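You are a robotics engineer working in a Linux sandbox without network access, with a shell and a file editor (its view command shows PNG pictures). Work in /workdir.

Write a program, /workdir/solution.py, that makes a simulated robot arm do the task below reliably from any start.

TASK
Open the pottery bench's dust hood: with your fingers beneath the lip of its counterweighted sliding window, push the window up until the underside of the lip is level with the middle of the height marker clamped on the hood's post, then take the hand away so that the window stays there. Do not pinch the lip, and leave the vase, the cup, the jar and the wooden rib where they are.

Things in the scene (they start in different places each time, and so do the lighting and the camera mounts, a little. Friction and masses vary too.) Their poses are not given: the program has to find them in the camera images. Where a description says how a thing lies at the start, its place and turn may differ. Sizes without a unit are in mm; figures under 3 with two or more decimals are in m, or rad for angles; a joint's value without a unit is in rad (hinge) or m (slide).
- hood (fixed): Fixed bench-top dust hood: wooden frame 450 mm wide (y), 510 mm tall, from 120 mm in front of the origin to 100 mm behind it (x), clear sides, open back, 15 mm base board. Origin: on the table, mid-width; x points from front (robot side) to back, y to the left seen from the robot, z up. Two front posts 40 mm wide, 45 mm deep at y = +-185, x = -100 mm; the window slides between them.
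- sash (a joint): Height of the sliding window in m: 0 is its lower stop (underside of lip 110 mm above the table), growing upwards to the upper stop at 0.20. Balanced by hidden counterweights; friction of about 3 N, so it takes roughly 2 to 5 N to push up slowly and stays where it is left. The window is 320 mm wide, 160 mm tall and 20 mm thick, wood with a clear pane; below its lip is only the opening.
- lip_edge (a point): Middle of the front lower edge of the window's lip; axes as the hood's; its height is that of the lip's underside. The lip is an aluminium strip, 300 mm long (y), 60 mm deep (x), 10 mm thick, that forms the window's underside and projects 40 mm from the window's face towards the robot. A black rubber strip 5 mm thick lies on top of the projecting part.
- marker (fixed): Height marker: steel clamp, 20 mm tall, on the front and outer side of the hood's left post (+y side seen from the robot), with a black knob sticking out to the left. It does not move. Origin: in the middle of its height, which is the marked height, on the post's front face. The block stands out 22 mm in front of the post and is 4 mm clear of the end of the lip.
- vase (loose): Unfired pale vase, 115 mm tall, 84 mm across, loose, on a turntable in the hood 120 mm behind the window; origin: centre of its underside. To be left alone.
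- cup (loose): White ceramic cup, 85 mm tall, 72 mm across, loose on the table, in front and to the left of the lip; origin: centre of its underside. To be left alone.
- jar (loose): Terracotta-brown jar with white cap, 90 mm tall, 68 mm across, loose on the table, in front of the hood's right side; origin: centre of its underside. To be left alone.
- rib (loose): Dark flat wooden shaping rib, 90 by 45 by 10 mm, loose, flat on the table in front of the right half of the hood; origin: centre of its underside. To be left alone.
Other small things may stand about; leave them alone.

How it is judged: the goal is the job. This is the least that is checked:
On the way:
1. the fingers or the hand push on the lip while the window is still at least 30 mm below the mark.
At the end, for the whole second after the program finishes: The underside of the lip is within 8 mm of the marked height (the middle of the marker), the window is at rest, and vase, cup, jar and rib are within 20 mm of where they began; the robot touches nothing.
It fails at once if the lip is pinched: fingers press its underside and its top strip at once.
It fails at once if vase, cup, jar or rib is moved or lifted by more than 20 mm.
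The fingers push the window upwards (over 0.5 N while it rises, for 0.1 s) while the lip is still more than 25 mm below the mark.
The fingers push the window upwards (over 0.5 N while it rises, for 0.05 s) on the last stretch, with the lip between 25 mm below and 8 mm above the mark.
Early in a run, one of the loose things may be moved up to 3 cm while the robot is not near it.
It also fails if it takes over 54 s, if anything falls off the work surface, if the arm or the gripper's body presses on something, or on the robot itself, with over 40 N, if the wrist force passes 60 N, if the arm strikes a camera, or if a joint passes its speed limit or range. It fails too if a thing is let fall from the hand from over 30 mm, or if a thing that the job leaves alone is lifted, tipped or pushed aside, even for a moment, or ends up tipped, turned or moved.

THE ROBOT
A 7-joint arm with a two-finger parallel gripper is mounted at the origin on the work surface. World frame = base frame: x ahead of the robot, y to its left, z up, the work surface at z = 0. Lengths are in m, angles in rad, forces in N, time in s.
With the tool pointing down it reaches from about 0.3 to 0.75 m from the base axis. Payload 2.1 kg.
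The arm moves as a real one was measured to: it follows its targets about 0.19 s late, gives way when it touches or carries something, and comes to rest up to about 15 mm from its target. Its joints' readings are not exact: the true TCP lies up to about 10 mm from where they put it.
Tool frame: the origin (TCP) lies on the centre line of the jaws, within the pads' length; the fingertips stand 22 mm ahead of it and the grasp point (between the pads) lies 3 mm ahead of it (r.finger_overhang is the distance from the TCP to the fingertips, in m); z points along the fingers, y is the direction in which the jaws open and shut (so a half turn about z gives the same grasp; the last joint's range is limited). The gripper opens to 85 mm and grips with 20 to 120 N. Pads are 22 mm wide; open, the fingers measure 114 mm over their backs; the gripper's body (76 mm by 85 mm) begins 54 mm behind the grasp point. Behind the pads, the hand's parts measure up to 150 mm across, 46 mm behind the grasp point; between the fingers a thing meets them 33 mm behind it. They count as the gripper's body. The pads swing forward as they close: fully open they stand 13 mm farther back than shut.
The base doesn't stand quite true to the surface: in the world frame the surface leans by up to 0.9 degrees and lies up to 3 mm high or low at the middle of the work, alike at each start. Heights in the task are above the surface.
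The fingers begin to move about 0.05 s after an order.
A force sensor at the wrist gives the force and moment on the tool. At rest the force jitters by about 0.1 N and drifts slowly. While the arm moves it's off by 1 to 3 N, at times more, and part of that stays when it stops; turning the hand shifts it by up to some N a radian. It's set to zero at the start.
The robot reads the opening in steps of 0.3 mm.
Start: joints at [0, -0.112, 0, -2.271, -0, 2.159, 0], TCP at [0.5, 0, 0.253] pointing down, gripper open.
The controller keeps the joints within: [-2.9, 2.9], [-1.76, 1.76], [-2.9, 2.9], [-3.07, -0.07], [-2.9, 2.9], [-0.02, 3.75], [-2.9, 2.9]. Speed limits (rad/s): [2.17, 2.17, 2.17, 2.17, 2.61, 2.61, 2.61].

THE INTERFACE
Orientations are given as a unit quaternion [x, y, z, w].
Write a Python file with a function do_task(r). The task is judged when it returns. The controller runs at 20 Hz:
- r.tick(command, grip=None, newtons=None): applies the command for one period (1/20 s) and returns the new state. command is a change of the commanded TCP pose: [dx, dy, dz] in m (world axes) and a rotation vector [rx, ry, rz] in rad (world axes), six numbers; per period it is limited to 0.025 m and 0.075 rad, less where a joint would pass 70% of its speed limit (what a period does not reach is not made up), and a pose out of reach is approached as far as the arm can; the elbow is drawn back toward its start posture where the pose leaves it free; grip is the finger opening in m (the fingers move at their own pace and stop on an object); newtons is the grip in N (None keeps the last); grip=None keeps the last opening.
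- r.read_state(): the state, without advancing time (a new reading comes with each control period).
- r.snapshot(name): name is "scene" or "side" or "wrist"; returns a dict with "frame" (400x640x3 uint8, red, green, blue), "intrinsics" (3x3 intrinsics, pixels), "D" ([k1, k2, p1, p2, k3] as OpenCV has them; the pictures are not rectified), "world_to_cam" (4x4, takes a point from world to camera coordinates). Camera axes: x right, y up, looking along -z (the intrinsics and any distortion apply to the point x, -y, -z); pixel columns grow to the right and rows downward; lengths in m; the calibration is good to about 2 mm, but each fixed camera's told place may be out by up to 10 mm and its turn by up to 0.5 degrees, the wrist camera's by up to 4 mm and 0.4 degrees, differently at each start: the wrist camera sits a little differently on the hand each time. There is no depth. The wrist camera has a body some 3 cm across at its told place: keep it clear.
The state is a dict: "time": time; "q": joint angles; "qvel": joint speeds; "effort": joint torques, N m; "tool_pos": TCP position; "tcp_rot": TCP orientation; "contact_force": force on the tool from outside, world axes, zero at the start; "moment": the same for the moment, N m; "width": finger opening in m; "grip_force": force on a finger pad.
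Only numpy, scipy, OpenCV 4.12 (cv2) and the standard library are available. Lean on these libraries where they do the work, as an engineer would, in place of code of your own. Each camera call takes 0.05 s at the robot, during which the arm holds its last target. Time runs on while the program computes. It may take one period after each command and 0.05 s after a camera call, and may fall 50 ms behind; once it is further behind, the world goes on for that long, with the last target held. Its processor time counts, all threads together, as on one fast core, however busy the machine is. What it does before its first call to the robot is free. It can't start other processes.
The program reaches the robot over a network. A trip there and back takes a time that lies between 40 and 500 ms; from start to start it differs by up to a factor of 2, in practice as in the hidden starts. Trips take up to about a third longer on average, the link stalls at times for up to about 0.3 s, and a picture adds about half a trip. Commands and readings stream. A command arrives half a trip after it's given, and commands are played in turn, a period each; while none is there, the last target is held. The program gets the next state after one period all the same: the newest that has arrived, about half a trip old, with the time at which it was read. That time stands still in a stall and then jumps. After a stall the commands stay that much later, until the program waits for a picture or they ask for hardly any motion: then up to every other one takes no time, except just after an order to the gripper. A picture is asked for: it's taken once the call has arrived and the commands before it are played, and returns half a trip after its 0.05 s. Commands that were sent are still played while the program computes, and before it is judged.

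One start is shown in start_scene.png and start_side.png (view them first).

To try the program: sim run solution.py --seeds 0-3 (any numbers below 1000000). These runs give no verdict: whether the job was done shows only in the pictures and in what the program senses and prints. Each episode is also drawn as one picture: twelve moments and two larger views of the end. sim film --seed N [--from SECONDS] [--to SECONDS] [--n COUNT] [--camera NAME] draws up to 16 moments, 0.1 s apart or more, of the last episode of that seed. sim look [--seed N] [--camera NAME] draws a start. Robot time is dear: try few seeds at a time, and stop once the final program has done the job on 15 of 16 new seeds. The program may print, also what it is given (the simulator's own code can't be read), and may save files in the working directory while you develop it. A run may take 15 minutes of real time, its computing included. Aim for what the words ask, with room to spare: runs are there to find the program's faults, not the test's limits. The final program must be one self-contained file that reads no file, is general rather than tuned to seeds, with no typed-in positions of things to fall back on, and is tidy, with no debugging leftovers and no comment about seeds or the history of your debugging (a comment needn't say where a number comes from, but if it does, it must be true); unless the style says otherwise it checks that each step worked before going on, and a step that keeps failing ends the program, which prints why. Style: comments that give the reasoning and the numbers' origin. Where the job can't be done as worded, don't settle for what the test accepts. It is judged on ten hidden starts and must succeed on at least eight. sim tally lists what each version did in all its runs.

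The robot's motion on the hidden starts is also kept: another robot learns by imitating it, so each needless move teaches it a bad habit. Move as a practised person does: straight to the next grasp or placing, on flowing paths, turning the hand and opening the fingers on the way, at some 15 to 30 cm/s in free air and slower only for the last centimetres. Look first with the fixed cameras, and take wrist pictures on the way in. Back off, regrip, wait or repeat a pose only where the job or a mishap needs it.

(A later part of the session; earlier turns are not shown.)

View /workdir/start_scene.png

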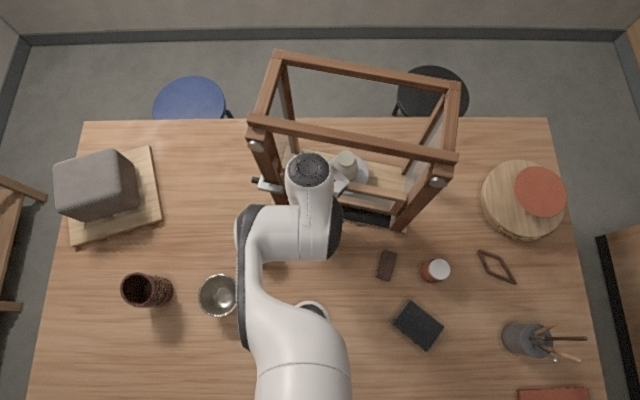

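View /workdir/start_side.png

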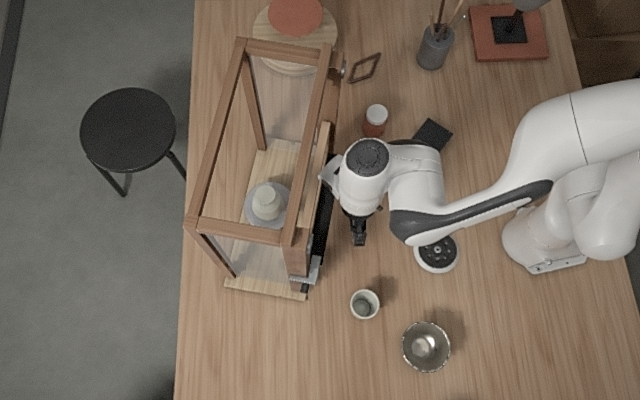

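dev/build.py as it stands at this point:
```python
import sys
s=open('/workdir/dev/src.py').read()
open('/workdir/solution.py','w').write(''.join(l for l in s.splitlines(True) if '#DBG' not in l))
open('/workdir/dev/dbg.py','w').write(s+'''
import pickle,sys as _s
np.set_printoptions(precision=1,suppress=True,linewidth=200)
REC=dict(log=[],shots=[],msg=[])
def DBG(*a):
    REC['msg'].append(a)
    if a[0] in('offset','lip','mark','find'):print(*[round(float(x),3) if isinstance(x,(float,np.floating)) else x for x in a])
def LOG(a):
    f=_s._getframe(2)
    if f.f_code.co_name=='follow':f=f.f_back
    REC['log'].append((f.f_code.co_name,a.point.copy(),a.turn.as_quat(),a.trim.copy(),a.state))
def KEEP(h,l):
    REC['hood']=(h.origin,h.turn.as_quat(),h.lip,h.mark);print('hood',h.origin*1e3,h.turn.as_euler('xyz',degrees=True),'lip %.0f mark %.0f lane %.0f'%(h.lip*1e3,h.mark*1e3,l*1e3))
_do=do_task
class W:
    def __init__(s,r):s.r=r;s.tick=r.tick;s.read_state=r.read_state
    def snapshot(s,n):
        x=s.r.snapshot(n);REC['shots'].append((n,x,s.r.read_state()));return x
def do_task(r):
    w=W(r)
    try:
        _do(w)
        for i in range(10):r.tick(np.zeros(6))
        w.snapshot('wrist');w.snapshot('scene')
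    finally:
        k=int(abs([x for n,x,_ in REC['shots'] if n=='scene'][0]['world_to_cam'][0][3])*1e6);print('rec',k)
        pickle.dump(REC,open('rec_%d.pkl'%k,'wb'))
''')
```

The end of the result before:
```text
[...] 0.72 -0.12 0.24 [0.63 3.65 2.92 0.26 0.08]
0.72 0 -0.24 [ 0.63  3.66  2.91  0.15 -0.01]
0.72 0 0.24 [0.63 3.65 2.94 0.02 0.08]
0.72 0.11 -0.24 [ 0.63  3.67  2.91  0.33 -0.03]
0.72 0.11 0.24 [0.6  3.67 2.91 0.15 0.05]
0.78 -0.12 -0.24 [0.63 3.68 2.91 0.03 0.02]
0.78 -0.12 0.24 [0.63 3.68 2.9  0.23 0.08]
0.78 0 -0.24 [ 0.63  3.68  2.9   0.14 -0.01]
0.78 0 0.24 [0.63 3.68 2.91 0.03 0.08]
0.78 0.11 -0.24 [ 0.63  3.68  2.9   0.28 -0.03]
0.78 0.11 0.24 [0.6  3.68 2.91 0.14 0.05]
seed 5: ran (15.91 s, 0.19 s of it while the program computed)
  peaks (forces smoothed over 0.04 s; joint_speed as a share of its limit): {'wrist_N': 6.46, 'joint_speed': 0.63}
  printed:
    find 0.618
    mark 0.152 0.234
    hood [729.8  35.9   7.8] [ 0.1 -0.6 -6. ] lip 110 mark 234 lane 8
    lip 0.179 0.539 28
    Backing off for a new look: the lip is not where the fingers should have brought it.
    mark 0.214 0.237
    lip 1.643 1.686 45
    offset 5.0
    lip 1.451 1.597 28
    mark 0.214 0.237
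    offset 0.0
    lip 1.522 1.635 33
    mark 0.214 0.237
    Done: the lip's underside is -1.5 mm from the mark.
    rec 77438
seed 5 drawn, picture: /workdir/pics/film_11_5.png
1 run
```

```bash
cd /workdir; cat solution.py; awk 'length>100' solution.py
```

```text
"""Open the dust hood's sliding window up to the height marker.

1. The fixed cameras find the hood by the edges of its top frame.
2. The hand shuts and tips forward. One wrist picture on the way in gives the hood's
   exact pose and the heights of the lip and the marker.
3. The shut fingers swing in beneath the lip and push it up with their sides. Being
   shut, they cannot pinch it.
4. As the push slows, a second picture shows how far the lip still is from the mark.
   One camera measures both heights from nearly the same pose, so the errors of its
   mount and of the joint readings cancel.
5. The hand closes that gap and draws back; a last picture checks the result.

Lengths are in m. "Hood axes": x from front to back, y to the left, z up.
"""
from collections import deque
from dataclasses import dataclass, replace

import cv2
import numpy as np
from scipy.interpolate import BPoly
from scipy.optimize import least_squares
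from scipy.spatial.transform import Rotation, Slerp

# The hood, in hood axes, from the task's description.
POST_FRONT, POST_BACK = -0.1225, -0.0775
POST_INNER, POST_OUTER = 0.165, 0.205
BOARD_TOP = 0.015
WINDOW_FACE = -0.110                    # 20 mm thick, centred on the posts
LIP_FRONT = WINDOW_FACE - 0.040
LIP_END = 0.150
LIP_THICK, STRIP_TOP = 0.010, 0.015     # above the lip's underside
LIP_LOWEST, LIP_HIGHEST = 0.110, 0.310  # the underside at the window's two stops
MARKER_FRONT = POST_FRONT - 0.022
MARKER_INNER = LIP_END + 0.004
MARKER_HALF = 0.010
# Not in the description: measured in pictures from several viewpoints.
MARKER_OUTER = 0.220
STRIP_BACK = -0.112
RAIL_TOP, HEADER_TOP = 0.49, 0.51
BACK_RAIL_X, HEADER_X = (0.075, 0.095), (-0.10, -0.08)
SIDE_RAIL_Y = (-0.20, -0.18, 0.18, 0.20)

# Outline of the shut hand in a wrist picture (column, row), traced from pictures and
# grown by some 15 pixels because the camera sits differently each time.
HAND_OUTLINE = np.array([(15, 400), (185, 296), (240, 288), (250, 232), (338, 232),
                         (348, 288), (400, 292), (565, 400)])

PERIOD = 0.05
LAG = 0.30  # s from a command to its showing in the readings, from logged moves
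# Where the lip's edge should ride, in tool axes: on the upper side of the 22 mm wide pads,
# level with the grasp point. That leaves 19 mm of pad before it would slip off the tips.
PUSH_POINT = np.array([0.011, 0.0, 0.003])
# The lip may be seen this much higher or lower on the fingers than their readings put it:
# the wrist camera's errors (4 + 2 mm and 0.4 degrees), magnified by the fingers' slope.
MAX_OFFSET = 0.011
FORCE_LIMIT = 25.0  # N: the window takes 2 to 5, and 40 are allowed
TOLERANCE = 0.005   # of the 8 mm allowed; the rest is left for the measurement's error
TRIES = 3


class Failure(Exception):
    """A step did not work; the text says why."""


# ---------------------------------------------------------------------- seeing

@dataclass(frozen=True)
class Hood:
    """The hood's pose, and the heights in it of the lip's underside and the mark."""
    origin: np.ndarray
    turn: Rotation
    lip: float = LIP_LOWEST
    mark: float = LIP_HIGHEST

    def to_world(self, points):
        return np.asarray(points) @ self.turn.as_matrix().T + self.origin

    def from_world(self, points):
        return (np.asarray(points) - self.origin) @ self.turn.as_matrix()

    def moved(self, shift, rotvec):
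        """The hood shifted, and turned about the middle of its front (world axes)."""
        pivot = (POST_FRONT, 0, LIP_LOWEST)
        turn = Rotation.from_rotvec(rotvec) * self.turn
        return replace(self, origin=self.to_world(pivot) + shift - turn.apply(pivot), turn=turn)


class View:
    """An undistorted picture with its camera model."""

    def __init__(self, shot, hidden=None):
        frame = np.asarray(shot["frame"])
        intrinsics = np.asarray(shot["intrinsics"], float)
        world_to_cam = np.asarray(shot["world_to_cam"], float)
        maps = cv2.initUndistortRectifyMap(intrinsics, np.asarray(shot["D"], float), None,
                                           intrinsics, frame.shape[1::-1], cv2.CV_32FC1)
        clear = np.full(frame.shape[:2], 255, np.uint8)
        if hidden is not None:
            cv2.fillPoly(clear, [hidden], 0)
        self.clear = cv2.remap(clear, *maps, cv2.INTER_NEAREST)
        self.rgb = cv2.remap(frame, *maps, cv2.INTER_LINEAR, borderMode=cv2.BORDER_REPLICATE)
        # Colour counts double: it tells wood from wood better than brightness does,
        # which shadows also change.
        self.colour = cv2.cvtColor(self.rgb, cv2.COLOR_RGB2YCrCb) * np.float32([1, 2, 2])
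        self.pose = np.linalg.inv(world_to_cam)
        self.matrix = intrinsics @ np.diag([1, -1, -1]) @ world_to_cam[:3]

    def project(self, points):
        pixels = cv2.perspectiveTransform(points.reshape(-1, 1, 3), self.matrix)
        return pixels.reshape(*points.shape[:-1], 2)

    def sees(self, pixels):
        return sample(self.clear, pixels) == 255


def sample(image, pixels):
    """The image's values on a 2-D array of (column, row) points; 0 outside it."""
    return cv2.remap(image, pixels.astype(np.float32), None, cv2.INTER_LINEAR)


def grid(xs, ys, zs):
    """All combinations of the coordinates, as rows of points."""
    return np.stack(np.meshgrid(xs, ys, zs, indexing="ij"), -1).reshape(-1, 3)


def edge_field(image):
    """(cos 2a, sin 2a) of each pixel's edge normal a, faded out where there is no edge.

    Edges steeper than about 6 grey levels a pixel all count alike, so the result depends on
    the edges' directions and hardly on the lighting.
    """
    dx = cv2.Sobel(image, -1, 1, 0, scale=1 / 8)
    dy = cv2.Sobel(image, -1, 0, 1, scale=1 / 8)
    xx, yy, xy = (cv2.transform(p, np.ones((1, 3))) for p in (dx * dx, dy * dy, dx * dy))
    strength = xx + yy + 6 ** 2
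    return cv2.merge([(xx - yy) / strength, 2 * xy / strength])


def find_hood(views):
    """The hood's rough pose, from its top frame, which stands clear of the arm.

    The pictures are warped into plans at the frame's two heights. For each turn, every
    place is scored by how well the eight long edges of the four bars show there.
    """
    step, size = 0.004, 200
    centre = np.array([0.7, 0.0])  # a 0.8 m square: holds any hood the arm can work on
    middle = (size - 1) / 2
    x0, y0 = centre - step * middle

    def plan_edges(z):
        plane = np.array([[step, 0, x0], [0, step, y0], [0, 0, z], [0, 0, 1]])
        return np.mean([edge_field(cv2.warpPerspective(
            view.colour, view.matrix @ plane, (size, size), borderMode=cv2.BORDER_REPLICATE,
            flags=cv2.INTER_LINEAR | cv2.WARP_INVERSE_MAP)) for view in views], axis=0)

    plans = plan_edges(RAIL_TOP), plan_edges(HEADER_TOP)
    found = []
    for degrees in range(-30, 31):
        yaw = np.radians(degrees)
        spin = cv2.getRotationMatrix2D((middle, middle), degrees, 1)
        facing = np.float32([np.cos(2 * yaw), np.sin(2 * yaw)])
        rails, header = (cv2.warpAffine(cv2.transform(p, facing[None]), spin, (size, size))
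                         for p in plans)
        # Average along the bars' free lengths: 91 cells across the hood, 37 along it.
        back, front = cv2.blur(rails, (1, 91)), cv2.blur(header, (1, 91))
        side = cv2.blur(-rails, (37, 1))
        score = (sum(np.roll(back, -round(x / step), 1) for x in BACK_RAIL_X)
                 + sum(np.roll(front, -round(x / step), 1) for x in HEADER_X)
                 + sum(np.roll(side, -round(y / step), 0) for y in SIDE_RAIL_Y)) / 8
        _, best, _, cell = cv2.minMaxLoc(score)
        found.append((best, yaw, cell))
    best, yaw, cell = max(found)
    if best < 0.25:  # a hood scores about 0.5
        raise Failure(f"the fixed cameras show no hood (match {best:.2f})")
    turn = Rotation.from_euler("z", yaw)
    return Hood(np.r_[centre, 0] + turn.apply(np.r_[(np.array(cell) - middle) * step, 0]), turn)


def post_outline():
    """The front posts' outline as edges (start, end, number of samples) in hood axes.

    Outlines run anticlockwise seen from the front, so their normals point inwards.
    """
    corners = np.array([(POST_FRONT, POST_OUTER, 0.25), (POST_FRONT, POST_OUTER, BOARD_TOP),
                        (POST_FRONT, POST_INNER, BOARD_TOP), (POST_BACK, POST_INNER, BOARD_TOP),
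                        (POST_BACK, POST_INNER, 0.06)])  # higher up the lip hides this edge
    counts = [30, 8, 6, 8]
    mirrored = corners * (1, -1, 1)
    return [*zip(corners, corners[1:], counts), *zip(mirrored[1:], mirrored, counts)]


def strip_outline(z):
    """The black strip's outline, with the lip's underside at height z."""
    top, bottom = z + STRIP_TOP, z + LIP_THICK
    return [((STRIP_BACK, LIP_END, top), (LIP_FRONT, LIP_END, top), 12),
            ((LIP_FRONT, LIP_END, bottom), (LIP_FRONT, -LIP_END, bottom), 40),
            ((LIP_FRONT, -LIP_END, top), (STRIP_BACK, -LIP_END, top), 12),
            ((STRIP_BACK, -LIP_END, top), (STRIP_BACK, LIP_END, top), 20)]


def post_edges():
    """The posts' outline, and the faint edges between their front and inner faces."""
    return post_outline() + [((POST_FRONT, y, BOARD_TOP), (POST_FRONT, y, 0.25), 8)
                             for y in (-POST_INNER, POST_INNER)]


def lip_edges(z):
    """The strip's outline, and the lower edge and ends of the lip's front face."""
    return (strip_outline(z) + [((LIP_FRONT, -LIP_END, z), (LIP_FRONT, LIP_END, z), 40)]
            + [((LIP_FRONT, y, z), (LIP_FRONT, y, z + STRIP_TOP), 6) for y in (-LIP_END, LIP_END)])


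def marker_edges(z):
    """The marker's lower and upper bounds as seen from above, for a mark at height z."""
    low, high = z - MARKER_HALF, z + MARKER_HALF
    return [((MARKER_FRONT, MARKER_INNER, low), (MARKER_FRONT, MARKER_OUTER, low), 20),
            ((POST_FRONT, POST_INNER, high), (POST_FRONT, POST_OUTER, high), 10)]


def edge_points(edges):
    """Points spread along the edges, and the edges' directions there."""
    starts, ends, counts = (np.array(column) for column in zip(*edges))
    shares = np.concatenate([(np.arange(n) + 0.5) / n for n in counts])[:, None]
    spans = np.repeat(ends - starts, counts, axis=0)
    return np.repeat(starts, counts, axis=0) + shares * spans, spans


def edge_pixels(view, hood, edges):
    """Where the edges' points lie in the picture, and the edges' unit normals there."""
    points, spans = edge_points(edges)
    pixels = view.project(hood.to_world(points))
    along = view.project(hood.to_world(points + 0.01 * spans)) - pixels
    return pixels, along[:, ::-1] * (1, -1) / np.linalg.norm(along, axis=1, keepdims=True)


def darkening(view, blur):
    """For each pixel, the direction in which the blurred picture gets darker.

    Green parts the red-brown posts well from light wood. Its logarithm ignores the
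    lighting's strength, and the soft limit keeps single harsh edges from ruling.
    """
    green = np.log(cv2.GaussianBlur(view.rgb[..., 1] + np.float32(10), (0, 0), blur))
    dx, dy = cv2.Sobel(green, -1, 1, 0, scale=1 / 8), cv2.Sobel(green, -1, 0, 1, scale=1 / 8)
    weight = (view.clear > 0) / (cv2.magnitude(dx, dy) + 0.4 / blur)
    return cv2.merge([-dx * weight, -dy * weight])


def outline_scores(view, field, hood, outline, shifts):
    """How well a dark shape fills the outline, for each shift of it (world axes)."""
    points = hood.to_world(edge_points(outline)[0]).astype(np.float32)
    inwards = edge_pixels(view, hood, outline)[1].astype(np.float32)
    pixels = view.project(points + np.float32(shifts)[:, None])
    return np.einsum("spc,pc->s", sample(field, pixels), inwards)


def align_front(view, hood):
    """Move the hood and its window until posts and strip lie on those in a wrist picture.

    The first pass's +-36 mm cover the errors of the fixed cameras (10 mm), the joints (10)
    and the wrist camera (4), and the 8 mm by which the table's lean moves the top frame.
    """
    coarse, fine = np.arange(-6, 7) * 0.006, np.arange(-2, 3) * 0.003
    travel = np.arange(-0.018, LIP_HIGHEST - LIP_LOWEST, 0.006)
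    for blur, steps, slides, yaws in ((4, coarse, travel, [0]),
                                      (2, fine, fine, np.radians([-2, -1, 0, 1, 2]))):
        field = darkening(view, blur)
        places = grid(steps, steps, 0)
        found = []
        for yaw in yaws:
            turned = hood.moved((0, 0, 0), (0, 0, yaw))
            # At each place on the table, posts and strip each pick their own best height.
            posts, strip = (
                outline_scores(view, field, turned, outline, grid(steps, steps, heights))
                .reshape(len(places), -1)
                for outline, heights in ((post_outline(), steps), (strip_outline(hood.lip), slides)))
            total = posts.max(axis=1) + strip.max(axis=1)
            i = total.argmax()
            rise, slide = steps[posts[i].argmax()], slides[strip[i].argmax()]
            found.append((total[i], replace(turned.moved(places[i] + (0, 0, rise), (0, 0, 0)),
                                            lip=hood.lip + slide - rise)))
        hood = max(found, key=lambda item: item[0])[1]
    return hood


def measure_lip(view, hood, expected):
    """The height of the lip's underside, near the expected one, seen from about its level.

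    The underside itself can melt into the room behind it, so this takes the edge 10 mm
    above, where the black strip meets the aluminium.
    """
    step = 0.00025
    heights = expected + np.arange(-MAX_OFFSET - 0.008, MAX_OFFSET + 0.008, step)
    points = grid(LIP_FRONT, np.linspace(-LIP_END, LIP_END, 150)[2:-2], LIP_THICK)
    pixels = view.project(hood.to_world(points + grid(0, 0, heights)[:, None]))
    light = np.log(view.colour[..., 0] + 10)
    face = np.ma.array(sample(light, pixels), mask=~view.sees(pixels))
    # Compare 2.5 mm above each height, the strip's middle, with as much below it.
    n = round(0.0025 / step)
    contrast = (face[:-2 * n] - face[2 * n:]).mean(axis=1)
    darkness = np.median(light[::8, ::8]) - face[2 * n:].mean(axis=1)
    best = n + (contrast + darkness)[n:-n].filled(-np.inf).argmax()
    if min(contrast.filled(0)[best], darkness.filled(0)[best]) < 0.7:  # a factor of 2
        raise Failure("the lip is not where the fingers should have brought it")
    # The edge itself is the steepest millimetre between those two levels.
    near = face[best:best + 2 * n + 1]
    return heights[best + 2 + (near[:-4] - near[4:]).mean(axis=1).argmax()]


def find_mark(view, hood, lowest, highest):
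    """The marked height: grey steel begins above the red-brown of the left post."""
    heights = np.arange(lowest, highest, 0.0005)
    red, green, blue = cv2.split(view.rgb.astype(np.float32))
    redness = (red - blue) / (red + green + blue + 10)
    # Use the part of the marker's face that has the post behind it, seen from the camera.
    eye = hood.from_world(view.pose[:3, 3])
    on_post = np.linspace(POST_OUTER - 0.020, POST_OUTER - 0.004, 9)
< truncated lines 317-345 >
    # turn (the table leans by up to 0.9 degrees), lip, mark.
    spread = np.r_[[0.005] * 3, np.radians([0.7, 0.7, 1.5]), 0.02, 0.02]

    def changed(x):
        x = x * spread
        return replace(hood.moved(x[:3], x[3:6]), lip=hood.lip + x[6], mark=hood.mark + x[7])

    parts = [edge_points(e)[0] for e in (post_edges(), lip_edges(0), marker_edges(0))]
    part = np.repeat(range(3), [len(p) for p in parts])
    points = np.vstack(parts)

    def misses(x):
        new = changed(x)
        lifted = points + np.outer(np.array([0, new.lip, new.mark])[part], (0, 0, 1))
        return ((view.project(new.to_world(lifted)) - targets) * normals).sum(axis=1)

    x = np.zeros(len(spread))
    for reach in (8, 5, 3, 2):
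        new = changed(x)
        edges = post_edges() + lip_edges(new.lip) + marker_edges(new.mark)
        pixels, normals = edge_pixels(view, new, edges)
        targets, valid = nearest_edges(view, pixels, normals, reach)
        x = least_squares(lambda x: np.r_[misses(x)[valid], x], x, loss="cauchy",
                          f_scale=reach / 3, max_nfev=5).x
    agree = np.bincount(part[valid & (np.abs(misses(x)) < 1.5)], minlength=3)
    in_view = np.bincount(part[view.sees(pixels[None])[0]], minlength=3)
    # Lip and marker hide stretches of the posts. A lip that is found on some other long
    # edge matches under half of its points.
    for name, count, least in zip(("posts", "lip", "marker"), agree, in_view * (0.25, 0.5, 0.3)):
        if count < max(least, 5):
            raise Failure(f"the edges of the {name} do not match the wrist picture")
    return changed(x)


def survey(view, hood):
    """Everything about the hood, from a wrist picture of its whole front."""
    hood = align_front(view, replace(hood, lip=LIP_LOWEST))
    # The lip is grey too, so search from 30 mm above it, the least gap at the start,
    # unless an earlier survey has found the mark lower than that.
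    lowest = min(hood.lip + 0.03, hood.mark - 0.02)
    return fit_edges(view, replace(hood, mark=find_mark(view, hood, lowest, LIP_HIGHEST + 0.04)))


def inspect(view, hood):
    """Both heights anew, from a picture of the raised lip beside the marker."""
    return replace(hood, lip=measure_lip(view, hood, hood.mark),
                   mark=find_mark(view, hood, hood.mark - 0.01, hood.mark + 0.01))


# ---------------------------------------------------------------------- moving

class Arm:
    """Leads the push point on the fingers along paths, and takes the pictures."""

    def __init__(self, robot):
        self.robot = robot
        self.state = robot.read_state()
        self.sent = np.array(self.state["tool_pos"], float)  # the commanded TCP
        self.point, self.turn = self.measured()              # the wanted pose
        self.trim = np.zeros(3)
        self.history = deque([np.r_[self.state["time"], self.sent]], maxlen=40)
        self.lag = LAG
        # With the arm at rest, note where the TCP is in the wrist camera's axes. Then a
        # picture taken on the move also tells where the hand was at that very moment.
        tool = np.eye(4)
        tool[:3, :3], tool[:3, 3] = self.turn.as_matrix(), self.sent
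        self.tool_in_camera = np.asarray(robot.snapshot("wrist")["world_to_cam"]) @ tool

    def measured(self):
        """The push point and the hand's orientation by the latest readings."""
        turn = Rotation.from_quat(self.state["tcp_rot"])
        return self.state["tool_pos"] + turn.apply(PUSH_POINT), turn

    def pose_in(self, view):
        """The push point and the hand's orientation when a wrist picture was taken."""
        tool = view.pose @ self.tool_in_camera
        return tool[:3] @ np.r_[PUSH_POINT, 1], Rotation.from_matrix(tool[:3, :3])

    def look(self, camera="wrist"):
        shot = self.robot.snapshot(camera)
        self.state = self.robot.read_state()
        self.remember()
        self.lag = LAG  # waiting for a picture lets late commands catch up
        return View(shot, HAND_OUTLINE if camera == "wrist" else None)

    def remember(self):
        """Note the command with its time, which runs on even while the readings stall."""
        self.history.append(np.r_[max(self.state["time"], self.history[-1][0] + PERIOD), self.sent])

    def sent_before(self, seconds):
        """The TCP position commanded that long before the latest reading."""
        times, *axes = np.transpose(self.history)
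        return np.array([np.interp(self.state["time"] - seconds, times, a) for a in axes])

    def update_trim(self):
        """Learn how far friction and load keep the arm from its targets, to make up for it."""
        error = self.sent_before(self.lag) - self.state["tool_pos"] - self.trim
        # Along the way of travel an offset can't be told from a change of lag, so above
        # about 2 cm/s only the part across it counts.
        velocity = (self.sent_before(self.lag - 0.1) - self.sent_before(self.lag + 0.1)) / 0.2
        error -= velocity * (error @ velocity) / (velocity @ velocity + 0.02 ** 2)
        self.trim = np.clip(self.trim + 0.15 * error, -0.03, 0.03)  # twice the stated 15 mm

    def step(self, point, turn, guarded=True):
        """Command a pose for one period, with the fingers shut."""
        target = point - turn.apply(PUSH_POINT) + self.trim
        change = np.r_[target - self.sent, (turn * self.turn.inv()).as_rotvec()]
        before = self.state["time"]
        self.state = self.robot.tick(change, grip=0.0, newtons=20)
        jump = self.state["time"] - before - PERIOD
        if jump > PERIOD:  # the link has stalled, and commands now run that much later
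            self.lag = max(self.lag, LAG + jump)
        self.sent, self.point, self.turn = target, point, turn
        self.remember()
        force = np.linalg.norm(self.state["contact_force"])
        if guarded and force > FORCE_LIMIT:
            raise Failure(f"the hand met {force:.0f} N of resistance")

    def follow(self, poses):
        """Go through the poses, a period each, trimming the arm's offset on the way."""
        for point, turn in poses:
            self.update_trim()
            self.step(point, turn)


def curve(controls, speed, end_speed=0.03):
    """Points one period apart on a Bezier curve; speed(point) is the speed limit there.

    The arm's lag rounds off what is left of the speed at the end.
    """
    speeding, braking = 1.0, 0.4  # m/s^2; brake gently, lest the window run on by itself
    points = BPoly(np.array(controls, float)[:, None], [0, 1])(np.linspace(0, 1, 100))
    lengths = np.r_[0, np.linalg.norm(np.diff(points, axis=0), axis=1).cumsum()]
    point, done, pace = points[0], 0.0, 0.0
    while done < lengths[-1]:
        pace = min(speed(point), pace + speeding * PERIOD,
                   np.sqrt(end_speed ** 2 + 2 * braking * (lengths[-1] - done)))
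        done += pace * PERIOD
        point = np.array([np.interp(done, lengths, axis) for axis in points.T])
        yield point


def hand_pose(hood, place):
    """The world pose of the hand with its push point at a place in hood axes.

    The fingers stay in the arm's own vertical plane: the wrist is almost straight here,
    and turning them out of that plane would swing the elbow wide. They lie as flat as
    joint 6 permits: the formula is a linear fit, from the arm's kinematics, of the pitch
    that holds it at 3.64 of its 3.75 rad. Below 42 degrees joint 4 would near its stop.
    The hand is rolled so that the sides of both pads meet the lip's edge.
    """
    point = hood.to_world(place)
    reach = np.hypot(*point[:2])
    pitch = np.radians(max(42.0, 49.7 - 59 * (reach - 0.59) - 94 * (point[2] - 0.105)))
    fingers = np.r_[np.cos(pitch) * point[:2] / reach, -np.sin(pitch)]
    upper = np.cross(fingers, hood.turn.apply((0, 1, 0)))
    upper /= np.linalg.norm(upper)
    return point, Rotation.from_matrix(np.c_[upper, np.cross(fingers, upper), fingers])


def carried_height(hood, point, turn):
    """The height at which the sloping fingers, in this world pose, hold the lip's edge."""
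    x, _, z = hood.from_world(point)
    upper = (hood.turn.inv() * turn).apply((1, 0, 0))
    return z + (x - LIP_FRONT) * upper[0] / upper[2]


def choose_lane(hood):
    """Where along the lip to push, so that marker and lip show beside the hand.

    That is 45 mm left of the middle if the arm faces the hood squarely, and further right
    if it points towards the marker. The limits keep the hand clear of marker, cup and jar.
    """
    x, y, _ = hood.turn.inv().apply(hood.to_world((LIP_FRONT, 0.045, 0)))
    return float(np.clip(0.045 - 0.14 * np.arctan2(y, x), -0.05, 0.08))


# ---------------------------------------------------------------------- the job

def tip_and_survey(arm, hood):
    """Tip the hand forward while moving over to the lane, and survey the hood from there."""
    lane = choose_lane(hood)
    lip = hood.to_world((LIP_FRONT, lane, 0))[:2]
    reach = np.linalg.norm(lip)
    # Keep the present reach, but at least 50 mm off the lip. From 0.275 m up, the camera
    # sees the post as high as the window can go; a further try looks from a little higher.
    stand = min(np.linalg.norm(arm.point[:2]), reach - 0.05)
    height = max(0.275, arm.point[2] + 0.025)
    point, turn = hand_pose(hood, hood.from_world(np.r_[lip * stand / reach, height]))
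    start, turns = arm.point, Slerp([0, 1], Rotation.concatenate([arm.turn, turn]))
    # 0.7 rad/s on average keeps the joints under the controller's speed cap.
    seconds = max(0.4, (turn * arm.turn.inv()).magnitude() / 0.7,
                  np.linalg.norm(point - start) / 0.18)
    # No trimming: in this turn the joints' unequal lags would pass for an offset.
    for share in np.sin(np.linspace(0, np.pi / 2, round(seconds / PERIOD) + 1)[1:]) ** 2:
        arm.step(start + share * (point - start), turns(share))
    return survey(arm.look(), hood)


def reach_under(arm, hood, lane):
    """Sweep down in front of the lip and in beneath it, 15 mm short of touching."""
    start = hood.from_world(arm.point)
    under = np.array([LIP_FRONT, lane, hood.lip - 0.015])
    # The fingertips lead the push point by some 12 mm; this keeps them 20 mm off the lip.
    path = [start, under + (-0.06, 0, 0.03), under + (-0.045, 0, 0), under]
    arm.follow(hand_pose(hood, place) for place in curve(path, lambda _: 0.22))
    # Within 8 mm the pads already reach beneath the edge; the rest comes as they rise.
    for _ in range(round(2.0 / PERIOD)):
        if abs(hood.from_world(arm.measured()[0])[0] - LIP_FRONT) < 0.008:
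            return
        arm.follow([hand_pose(hood, under)])
    raise Failure("the fingers did not get in beneath the lip")


def carry_up(arm, hood, lane):
    """Take up the lip softly and carry it most of the way; return its offset on the fingers."""
    # 15 mm short is more than the offset can be, so this can't pass the mark.
    path = [hood.from_world(arm.point), (LIP_FRONT, lane, hood.mark - 0.015)]
    rise = curve(path, lambda place: 0.08 if place[2] < hood.lip else 0.16, end_speed=0.06)
    arm.follow(hand_pose(hood, place) for place in rise)
    view = arm.look()
    height = carried_height(hood, *arm.pose_in(view))
    return measure_lip(view, hood, height) - height


def close_gap(arm, hood, offset):
    """Ease the lip up to the mark, only ever from below: the fingers can't pull it back."""
    goal = hood.mark - offset
    run_on = 0.0025  # about what the arm still rises after the order to draw back
    place = hood.from_world(arm.point)
    for _ in range(round(5.0 / PERIOD)):
        missing = goal - carried_height(hood, *arm.measured())
        if missing < run_on:
            return
        # Ask for part of what will be missing once the commands under way have acted,
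        # and a little more, lest the last millimetres drag. The loaded arm hangs some
        # 5 to 15 mm below its target, so past the first 5 the target only creeps.
        under_way = arm.sent[2] - arm.sent_before(arm.lag + PERIOD)[2]
        most = np.clip(goal + 0.005 - place[2], 0.015 * PERIOD, 0.07 * PERIOD)
        place[2] += np.clip(0.4 * (missing - under_way + run_on), 0, most)
        arm.step(*hand_pose(hood, place))
    raise Failure("the window stuck short of the mark")


def draw_back(arm, hood):
    """Drop away from the lip and back out until the fingertips are some 35 mm clear of it."""
    start = hood.from_world(arm.point)
    back = min(0.0, LIP_FRONT - 0.05 - start[0])
    path = [start, start + back * np.array([0.3, 0, 0.24]), start + back * np.array([1, 0, 0.2])]
    # Unguarded: this is also the way out when the force has become too high.
    for place in curve(path, lambda _: 0.16):
        arm.step(*hand_pose(hood, place), guarded=False)
    for _ in range(round(2.0 / PERIOD)):
        if hood.from_world(arm.measured()[0])[0] < LIP_FRONT - 0.03:
            return
        arm.update_trim()
        arm.step(arm.point, arm.turn, guarded=False)
    raise Failure("the hand did not come away from the lip")


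def with_retries(step):
    """The result of step(), which gets a few tries."""
    for _ in range(TRIES - 1):
        try:
            return step()
        except Failure as why:
            print(f"Trying again: {why}.")
    return step()


def open_window(arm):
    """Do the job and return the gap that is left between lip and mark."""
    hood = with_retries(lambda: find_hood([arm.look("scene"), arm.look("side")]))
    hood = with_retries(lambda: tip_and_survey(arm, hood))
    lane = choose_lane(hood)
    offset = MAX_OFFSET  # until it is measured, assume the one that stops lowest
    for _ in range(TRIES):
        try:
            reach_under(arm, hood, lane)
            # On a shorter way the lagging fingers might not yet bear the lip in the picture.
            if hood.mark - hood.lip > 0.06:
                offset = carry_up(arm, hood, lane)
            close_gap(arm, hood, offset)
            draw_back(arm, hood)
            hood = inspect(arm.look(), hood)
        except Failure as why:
            print(f"Backing off for a new look: {why}.")
            draw_back(arm, hood)
            hood = with_retries(lambda: tip_and_survey(arm, hood))
        gap = hood.mark - hood.lip
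        if abs(gap) <= TOLERANCE:
            return gap
        if gap < 0:
            raise Failure(f"the window went {-1000 * gap:.0f} mm past the mark")
        offset -= TOLERANCE  # it lacks at least this much, so aim that much higher
    raise Failure(f"after {TRIES} pushes the lip is still {1000 * gap:.0f} mm below the mark")


def do_task(r):
    cv2.setNumThreads(1)  # all threads' time counts, and more of them only add overhead
    try:
        gap = open_window(Arm(r))
        print(f"Done: the lip's underside is {-1000 * gap:+.1f} mm from the mark.")
    except Failure as why:
        print(f"Stopped: {why}.")
                for outline, heights in ((post_outline(), steps), (strip_outline(hood.lip), slides)))
```

```bash
cd /workdir; python3 - <<'E'
s=open('dev/src.py').read()
def rep(a,b,n=1):
    global s
    assert s.count(a)==n,a
    s=s.replace(a,b)
rep("# 20 mm thick, centred on the posts","# 20 mm thick; pictures show it centred on the posts")
rep("sees the post as high as the window can go; a further try","sees the post up to about 0.3 m; a further try")
rep("From 0.275 m up, the camera","From 0.275 m high the camera")
rep('''            posts, strip = (
                outline_scores(view, field, turned, outline, grid(steps, steps, heights))
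                .reshape(len(places), -1)
                for outline, heights in ((post_outline(), steps), (strip_outline(hood.lip), slides)))
''','''            posts = outline_scores(view, field, turned, post_outline(),
                                   grid(steps, steps, steps)).reshape(len(places), -1)
            strip = outline_scores(view, field, turned, strip_outline(hood.lip),
                                   grid(steps, steps, slides)).reshape(len(places), -1)
''')
rep('def inspect(','def check_heights(');rep('= inspect(','= check_heights(')
rep('''    # The fingertips lead the push point by some 12 mm; this keeps them 20 mm off the lip.
''','''    # The fingertips lead the push point by some 12 mm; they pass about 30 mm from the lip.
''')
open('dev/src.py','w').write(s)
E
python3 dev/build.py; grep -c DBG solution.py; sim run solution.py --seeds 100-105
```

```text
0
seed 100: ran (7.42 s, 0.12 s of it while the program computed)
  peaks (forces smoothed over 0.04 s; joint_speed as a share of its limit): {'wrist_N': 7.31, 'joint_speed': 0.63}
  printed:
    Done: the lip's underside is +1.0 mm from the mark.
seed 101: ran (7.81 s, 0.12 s of it while the program computed)
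  peaks (forces smoothed over 0.04 s; joint_speed as a share of its limit): {'wrist_N': 7.16, 'joint_speed': 0.63}
  printed:
    Done: the lip's underside is +1.8 mm from the mark.
seed 102: ran (7.44 s, 0.12 s of it while the program computed)
  peaks (forces smoothed over 0.04 s; joint_speed as a share of its limit): {'wrist_N': 5.98, 'joint_speed': 0.61}
  printed:
    Done: the lip's underside is +0.3 mm from the mark.
seed 103: ran (7.52 s, 0.1 s of it while the program computed)
  peaks (forces smoothed over 0.04 s; joint_speed as a share of its limit): {'wrist_N': 10.61, 'joint_speed': 0.6}
  printed:
    Done: the lip's underside is +0.3 mm from the mark.
seed 104: ran (7.3 s, 0.12 s of it while the program computed)
  peaks (forces smoothed over 0.04 s; joint_speed as a share of its limit): {'wrist_N': 7.22, 'joint_speed': 0.63}
  printed:
    Done: the lip's underside is +1.3 mm from the mark.
seed 105: ran (7.43 s, 0.12 s of it while the program computed)
  peaks (forces smoothed over 0.04 s; joint_speed as a share of its limit): {'wrist_N': 5.94, 'joint_speed': 0.63}
  printed:
    Done: the lip's underside is +0.8 mm from the mark.
seed 100 drawn, picture: /workdir/pics/film_17_100.png
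seed 101 drawn, picture: /workdir/pics/film_17_101.png
seed 102 drawn, picture: /workdir/pics/film_17_102.png
seed 103 drawn, picture: /workdir/pics/film_17_103.png
seed 104 drawn, picture: /workdir/pics/film_17_104.png
seed 105 drawn, picture: /workdir/pics/film_17_105.png
6 run
```

```bash
cd /workdir; sim run solution.py --seeds 106-115 | grep -v "drawn\|printed"; sim tally; python3 - <<'E'
import cv2,glob,numpy as np
fs=[sorted(glob.glob(f'/workdir/pics/film_*_{s}.png'))[-1] for s in range(100,116)]
A=[];B=[]
for s,f in zip(range(100,116),fs):
    im=cv2.imread(f);w=im[675:,:600][::-1,::-1][:260].copy();cv2.putText(w,str(s),(500,250),0,.8,(0,255,0),2);A.append(w);B.append(cv2.resize(im[675:,600:],(480,360)))
A+=[A[0]*0]*2
cv2.imwrite('/workdir/dev/a.png',np.vstack([np.hstack(A[i:i+3]) for i in range(0,18,3)]))
cv2.imwrite('/workdir/dev/b.png',np.vstack([np.hstack(B[i:i+4]) for i in range(0,16,4)]))
E
```

View /workdir/dev/a.png

View /workdir/dev/b.png

```text
seed 106: ran (7.82 s, 0.15 s of it while the program computed)
  peaks (forces smoothed over 0.04 s; joint_speed as a share of its limit): {'wrist_N': 6.53, 'joint_speed': 0.63}
    Done: the lip's underside is +1.3 mm from the mark.
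seed 107: ran (7.47 s, 0.13 s of it while the program computed)
  peaks (forces smoothed over 0.04 s; joint_speed as a share of its limit): {'wrist_N': 6.27, 'joint_speed': 0.62}
    Done: the lip's underside is +0.5 mm from the mark.
seed 108: ran (7.46 s, 0.14 s of it while the program computed)
  peaks (forces smoothed over 0.04 s; joint_speed as a share of its limit): {'wrist_N': 6.85, 'joint_speed': 0.63}
    Done: the lip's underside is +1.3 mm from the mark.
seed 109: ran (7.56 s, 0.14 s of it while the program computed)
  peaks (forces smoothed over 0.04 s; joint_speed as a share of its limit): {'wrist_N': 5.0, 'joint_speed': 0.63}
    Done: the lip's underside is +3.0 mm from the mark.
seed 110: ran (7.28 s, 0.15 s of it while the program computed)
  peaks (forces smoothed over 0.04 s; joint_speed as a share of its limit): {'wrist_N': 6.61, 'joint_speed': 0.63}
    Done: the lip's underside is +0.5 mm from the mark.
seed 111: ran (7.56 s, 0.12 s of it while the program computed)
  peaks (forces smoothed over 0.04 s; joint_speed as a share of its limit): {'wrist_N': 8.92, 'joint_speed': 0.62}
    Done: the lip's underside is -0.7 mm from the mark.
seed 112: ran (6.92 s, 0.14 s of it while the program computed)
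  peaks (forces smoothed over 0.04 s; joint_speed as a share of its limit): {'wrist_N': 5.41, 'joint_speed': 0.63}
    Done: the lip's underside is +1.0 mm from the mark.
seed 113: ran (7.56 s, 0.15 s of it while the program computed)
  peaks (forces smoothed over 0.04 s; joint_speed as a share of its limit): {'wrist_N': 4.99, 'joint_speed': 0.62}
    Done: the lip's underside is +1.0 mm from the mark.
seed 114: ran (6.82 s, 0.12 s of it while the program computed)
  peaks (forces smoothed over 0.04 s; joint_speed as a share of its limit): {'wrist_N': 5.84, 'joint_speed': 0.61}
    Done: the lip's underside is -0.0 mm from the mark.
seed 115: ran (7.54 s, 0.11 s of it while the program computed)
  peaks (forces smoothed over 0.04 s; joint_speed as a share of its limit): {'wrist_N': 4.93, 'joint_speed': 0.63}
    Done: the lip's underside is +0.8 mm from the mark.
10 run
version 1, dev/grab.py: 2 runs, on seeds 0-1; peak wrist force 0 N, highest fall 0 mm, largest shift of a thing to be left alone 0 mm
version 2, dev/dry.py: 3 runs, on seeds 2-4; peak wrist force 2 N, highest fall 0 mm, largest shift of a thing to be left alone 0 mm
version 3, dev/dbg.py: 2 runs, on seeds 0-1; peak wrist force 8 N, highest fall 0 mm, largest shift of a thing to be left alone 0 mm
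version 4, dev/dbg.py: 3 runs, on seeds 2-4; peak wrist force 7 N, highest fall 0 mm, largest shift of a thing to be left alone 0 mm
version 5, dev/fault.py: 1 runs, on seeds 5; peak wrist force 6 N, highest fall 0 mm, largest shift of a thing to be left alone 0 mm
version 6, solution.py as it stands: 16 runs, on seeds 100-115; peak wrist force 11 N, highest fall 0 mm, largest shift of a thing to be left alone 0 mm
```

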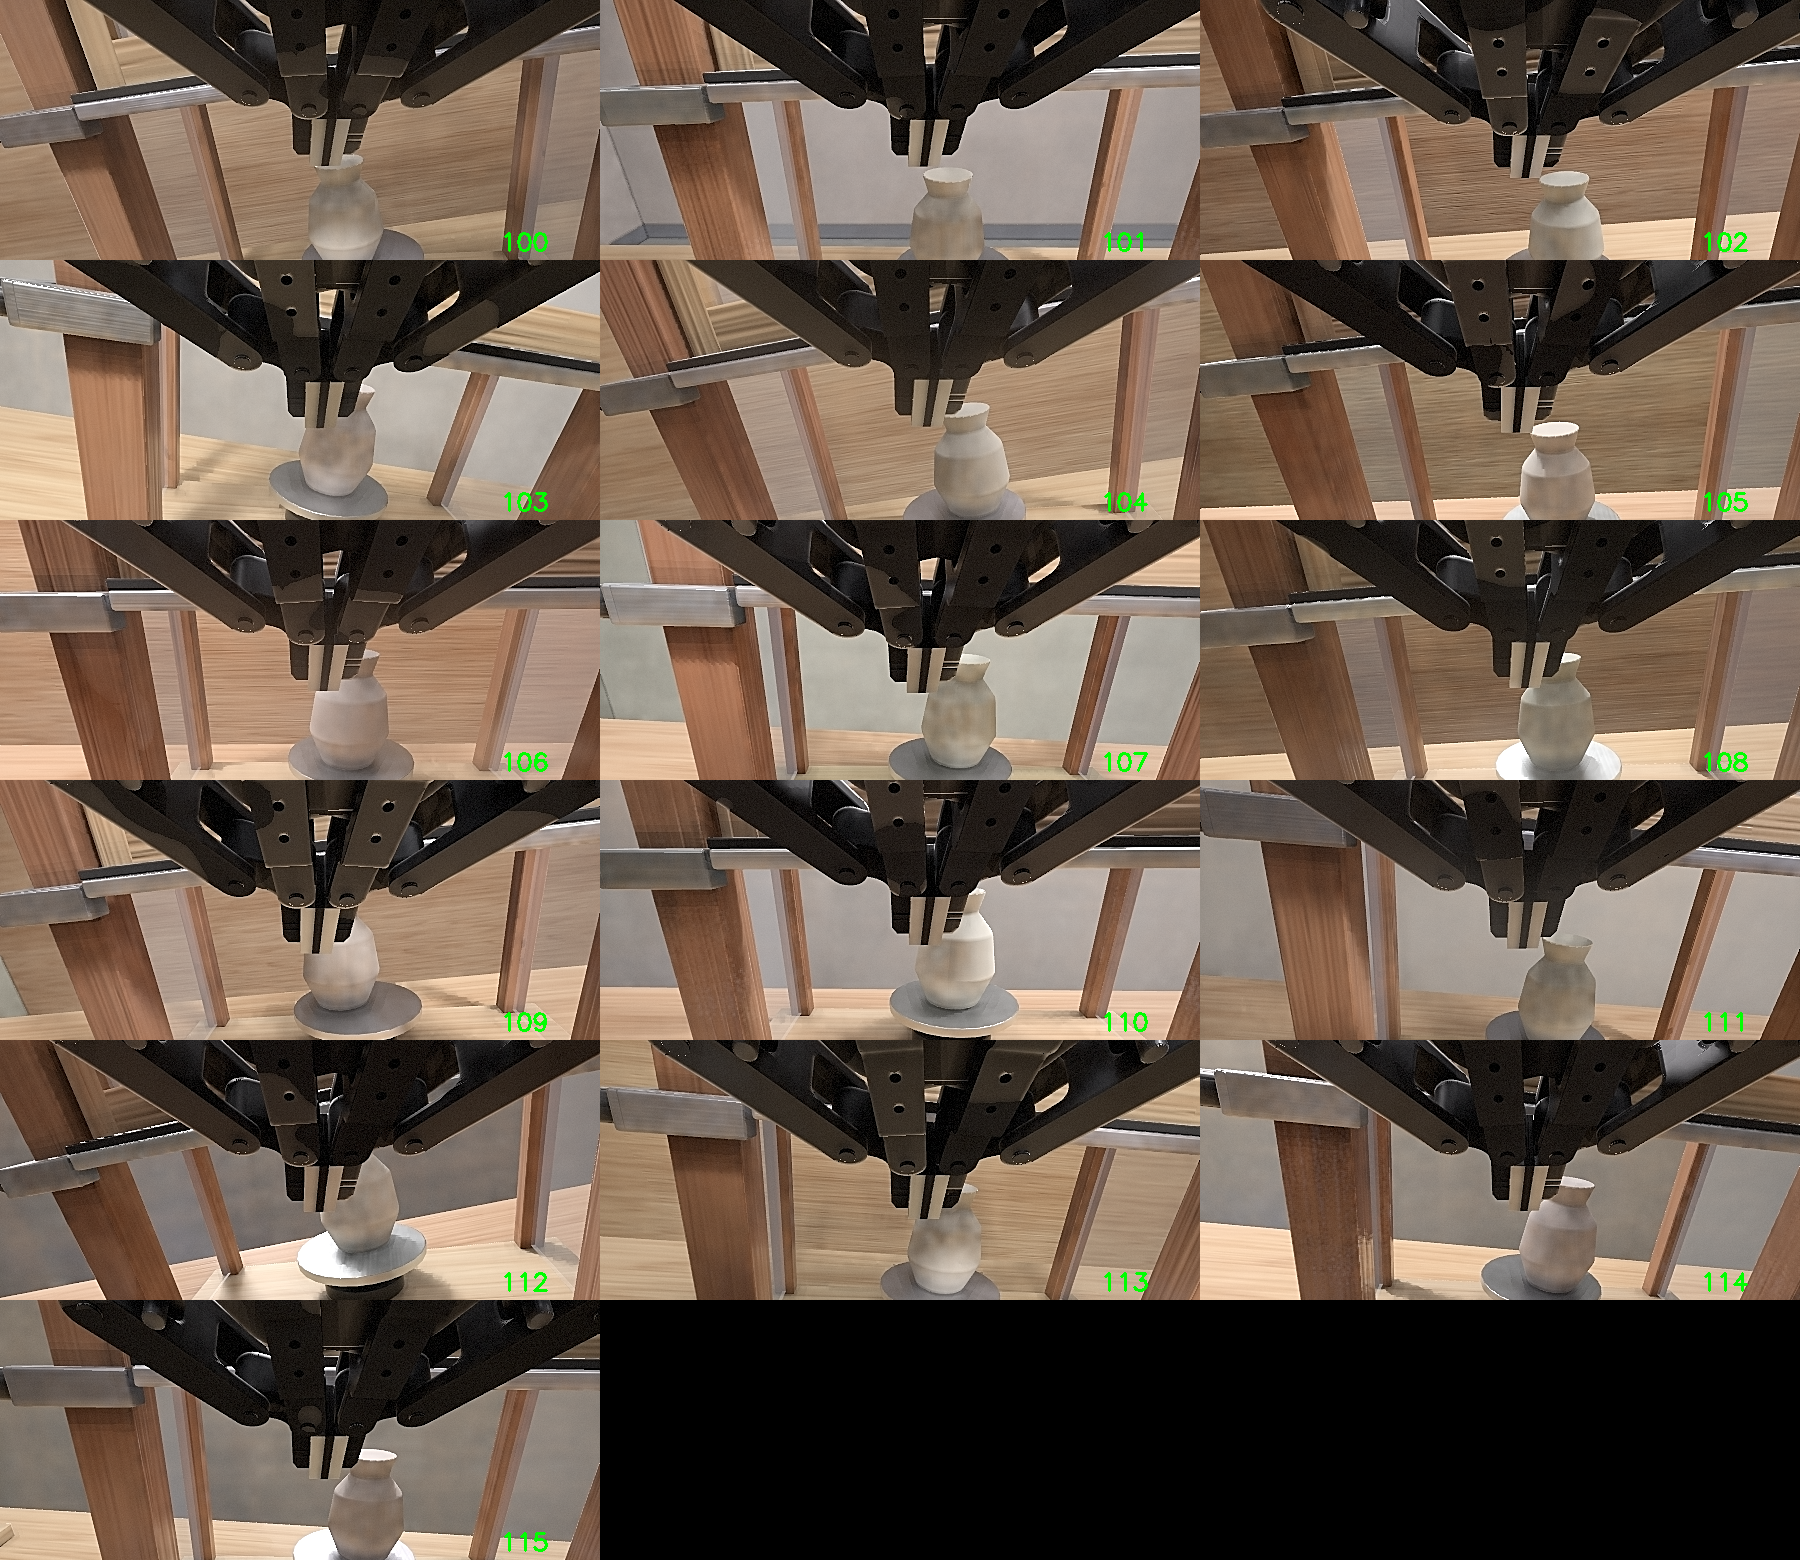

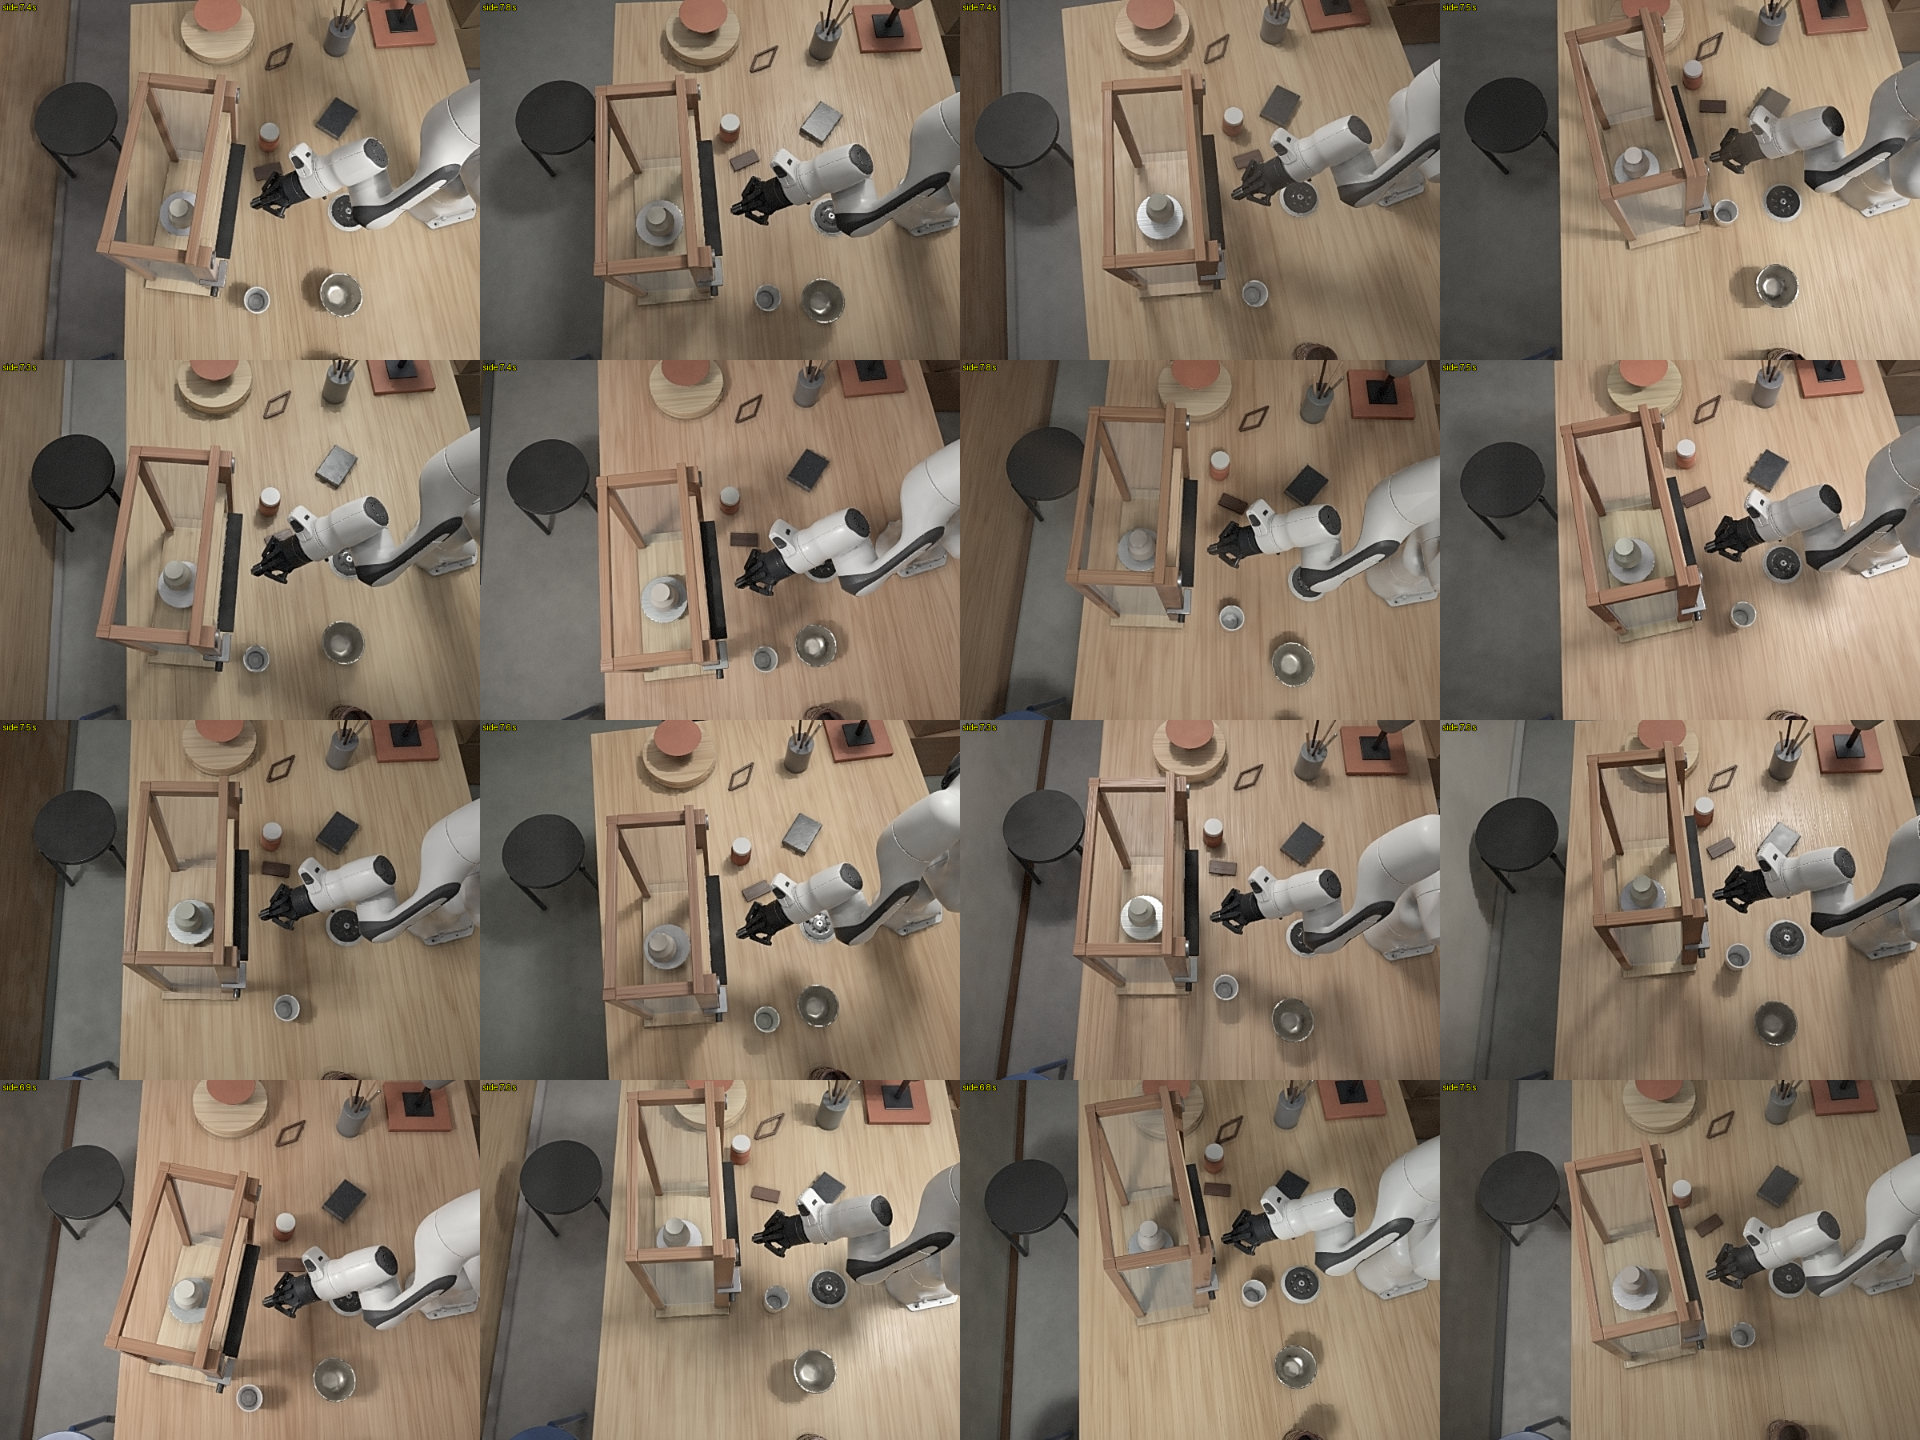

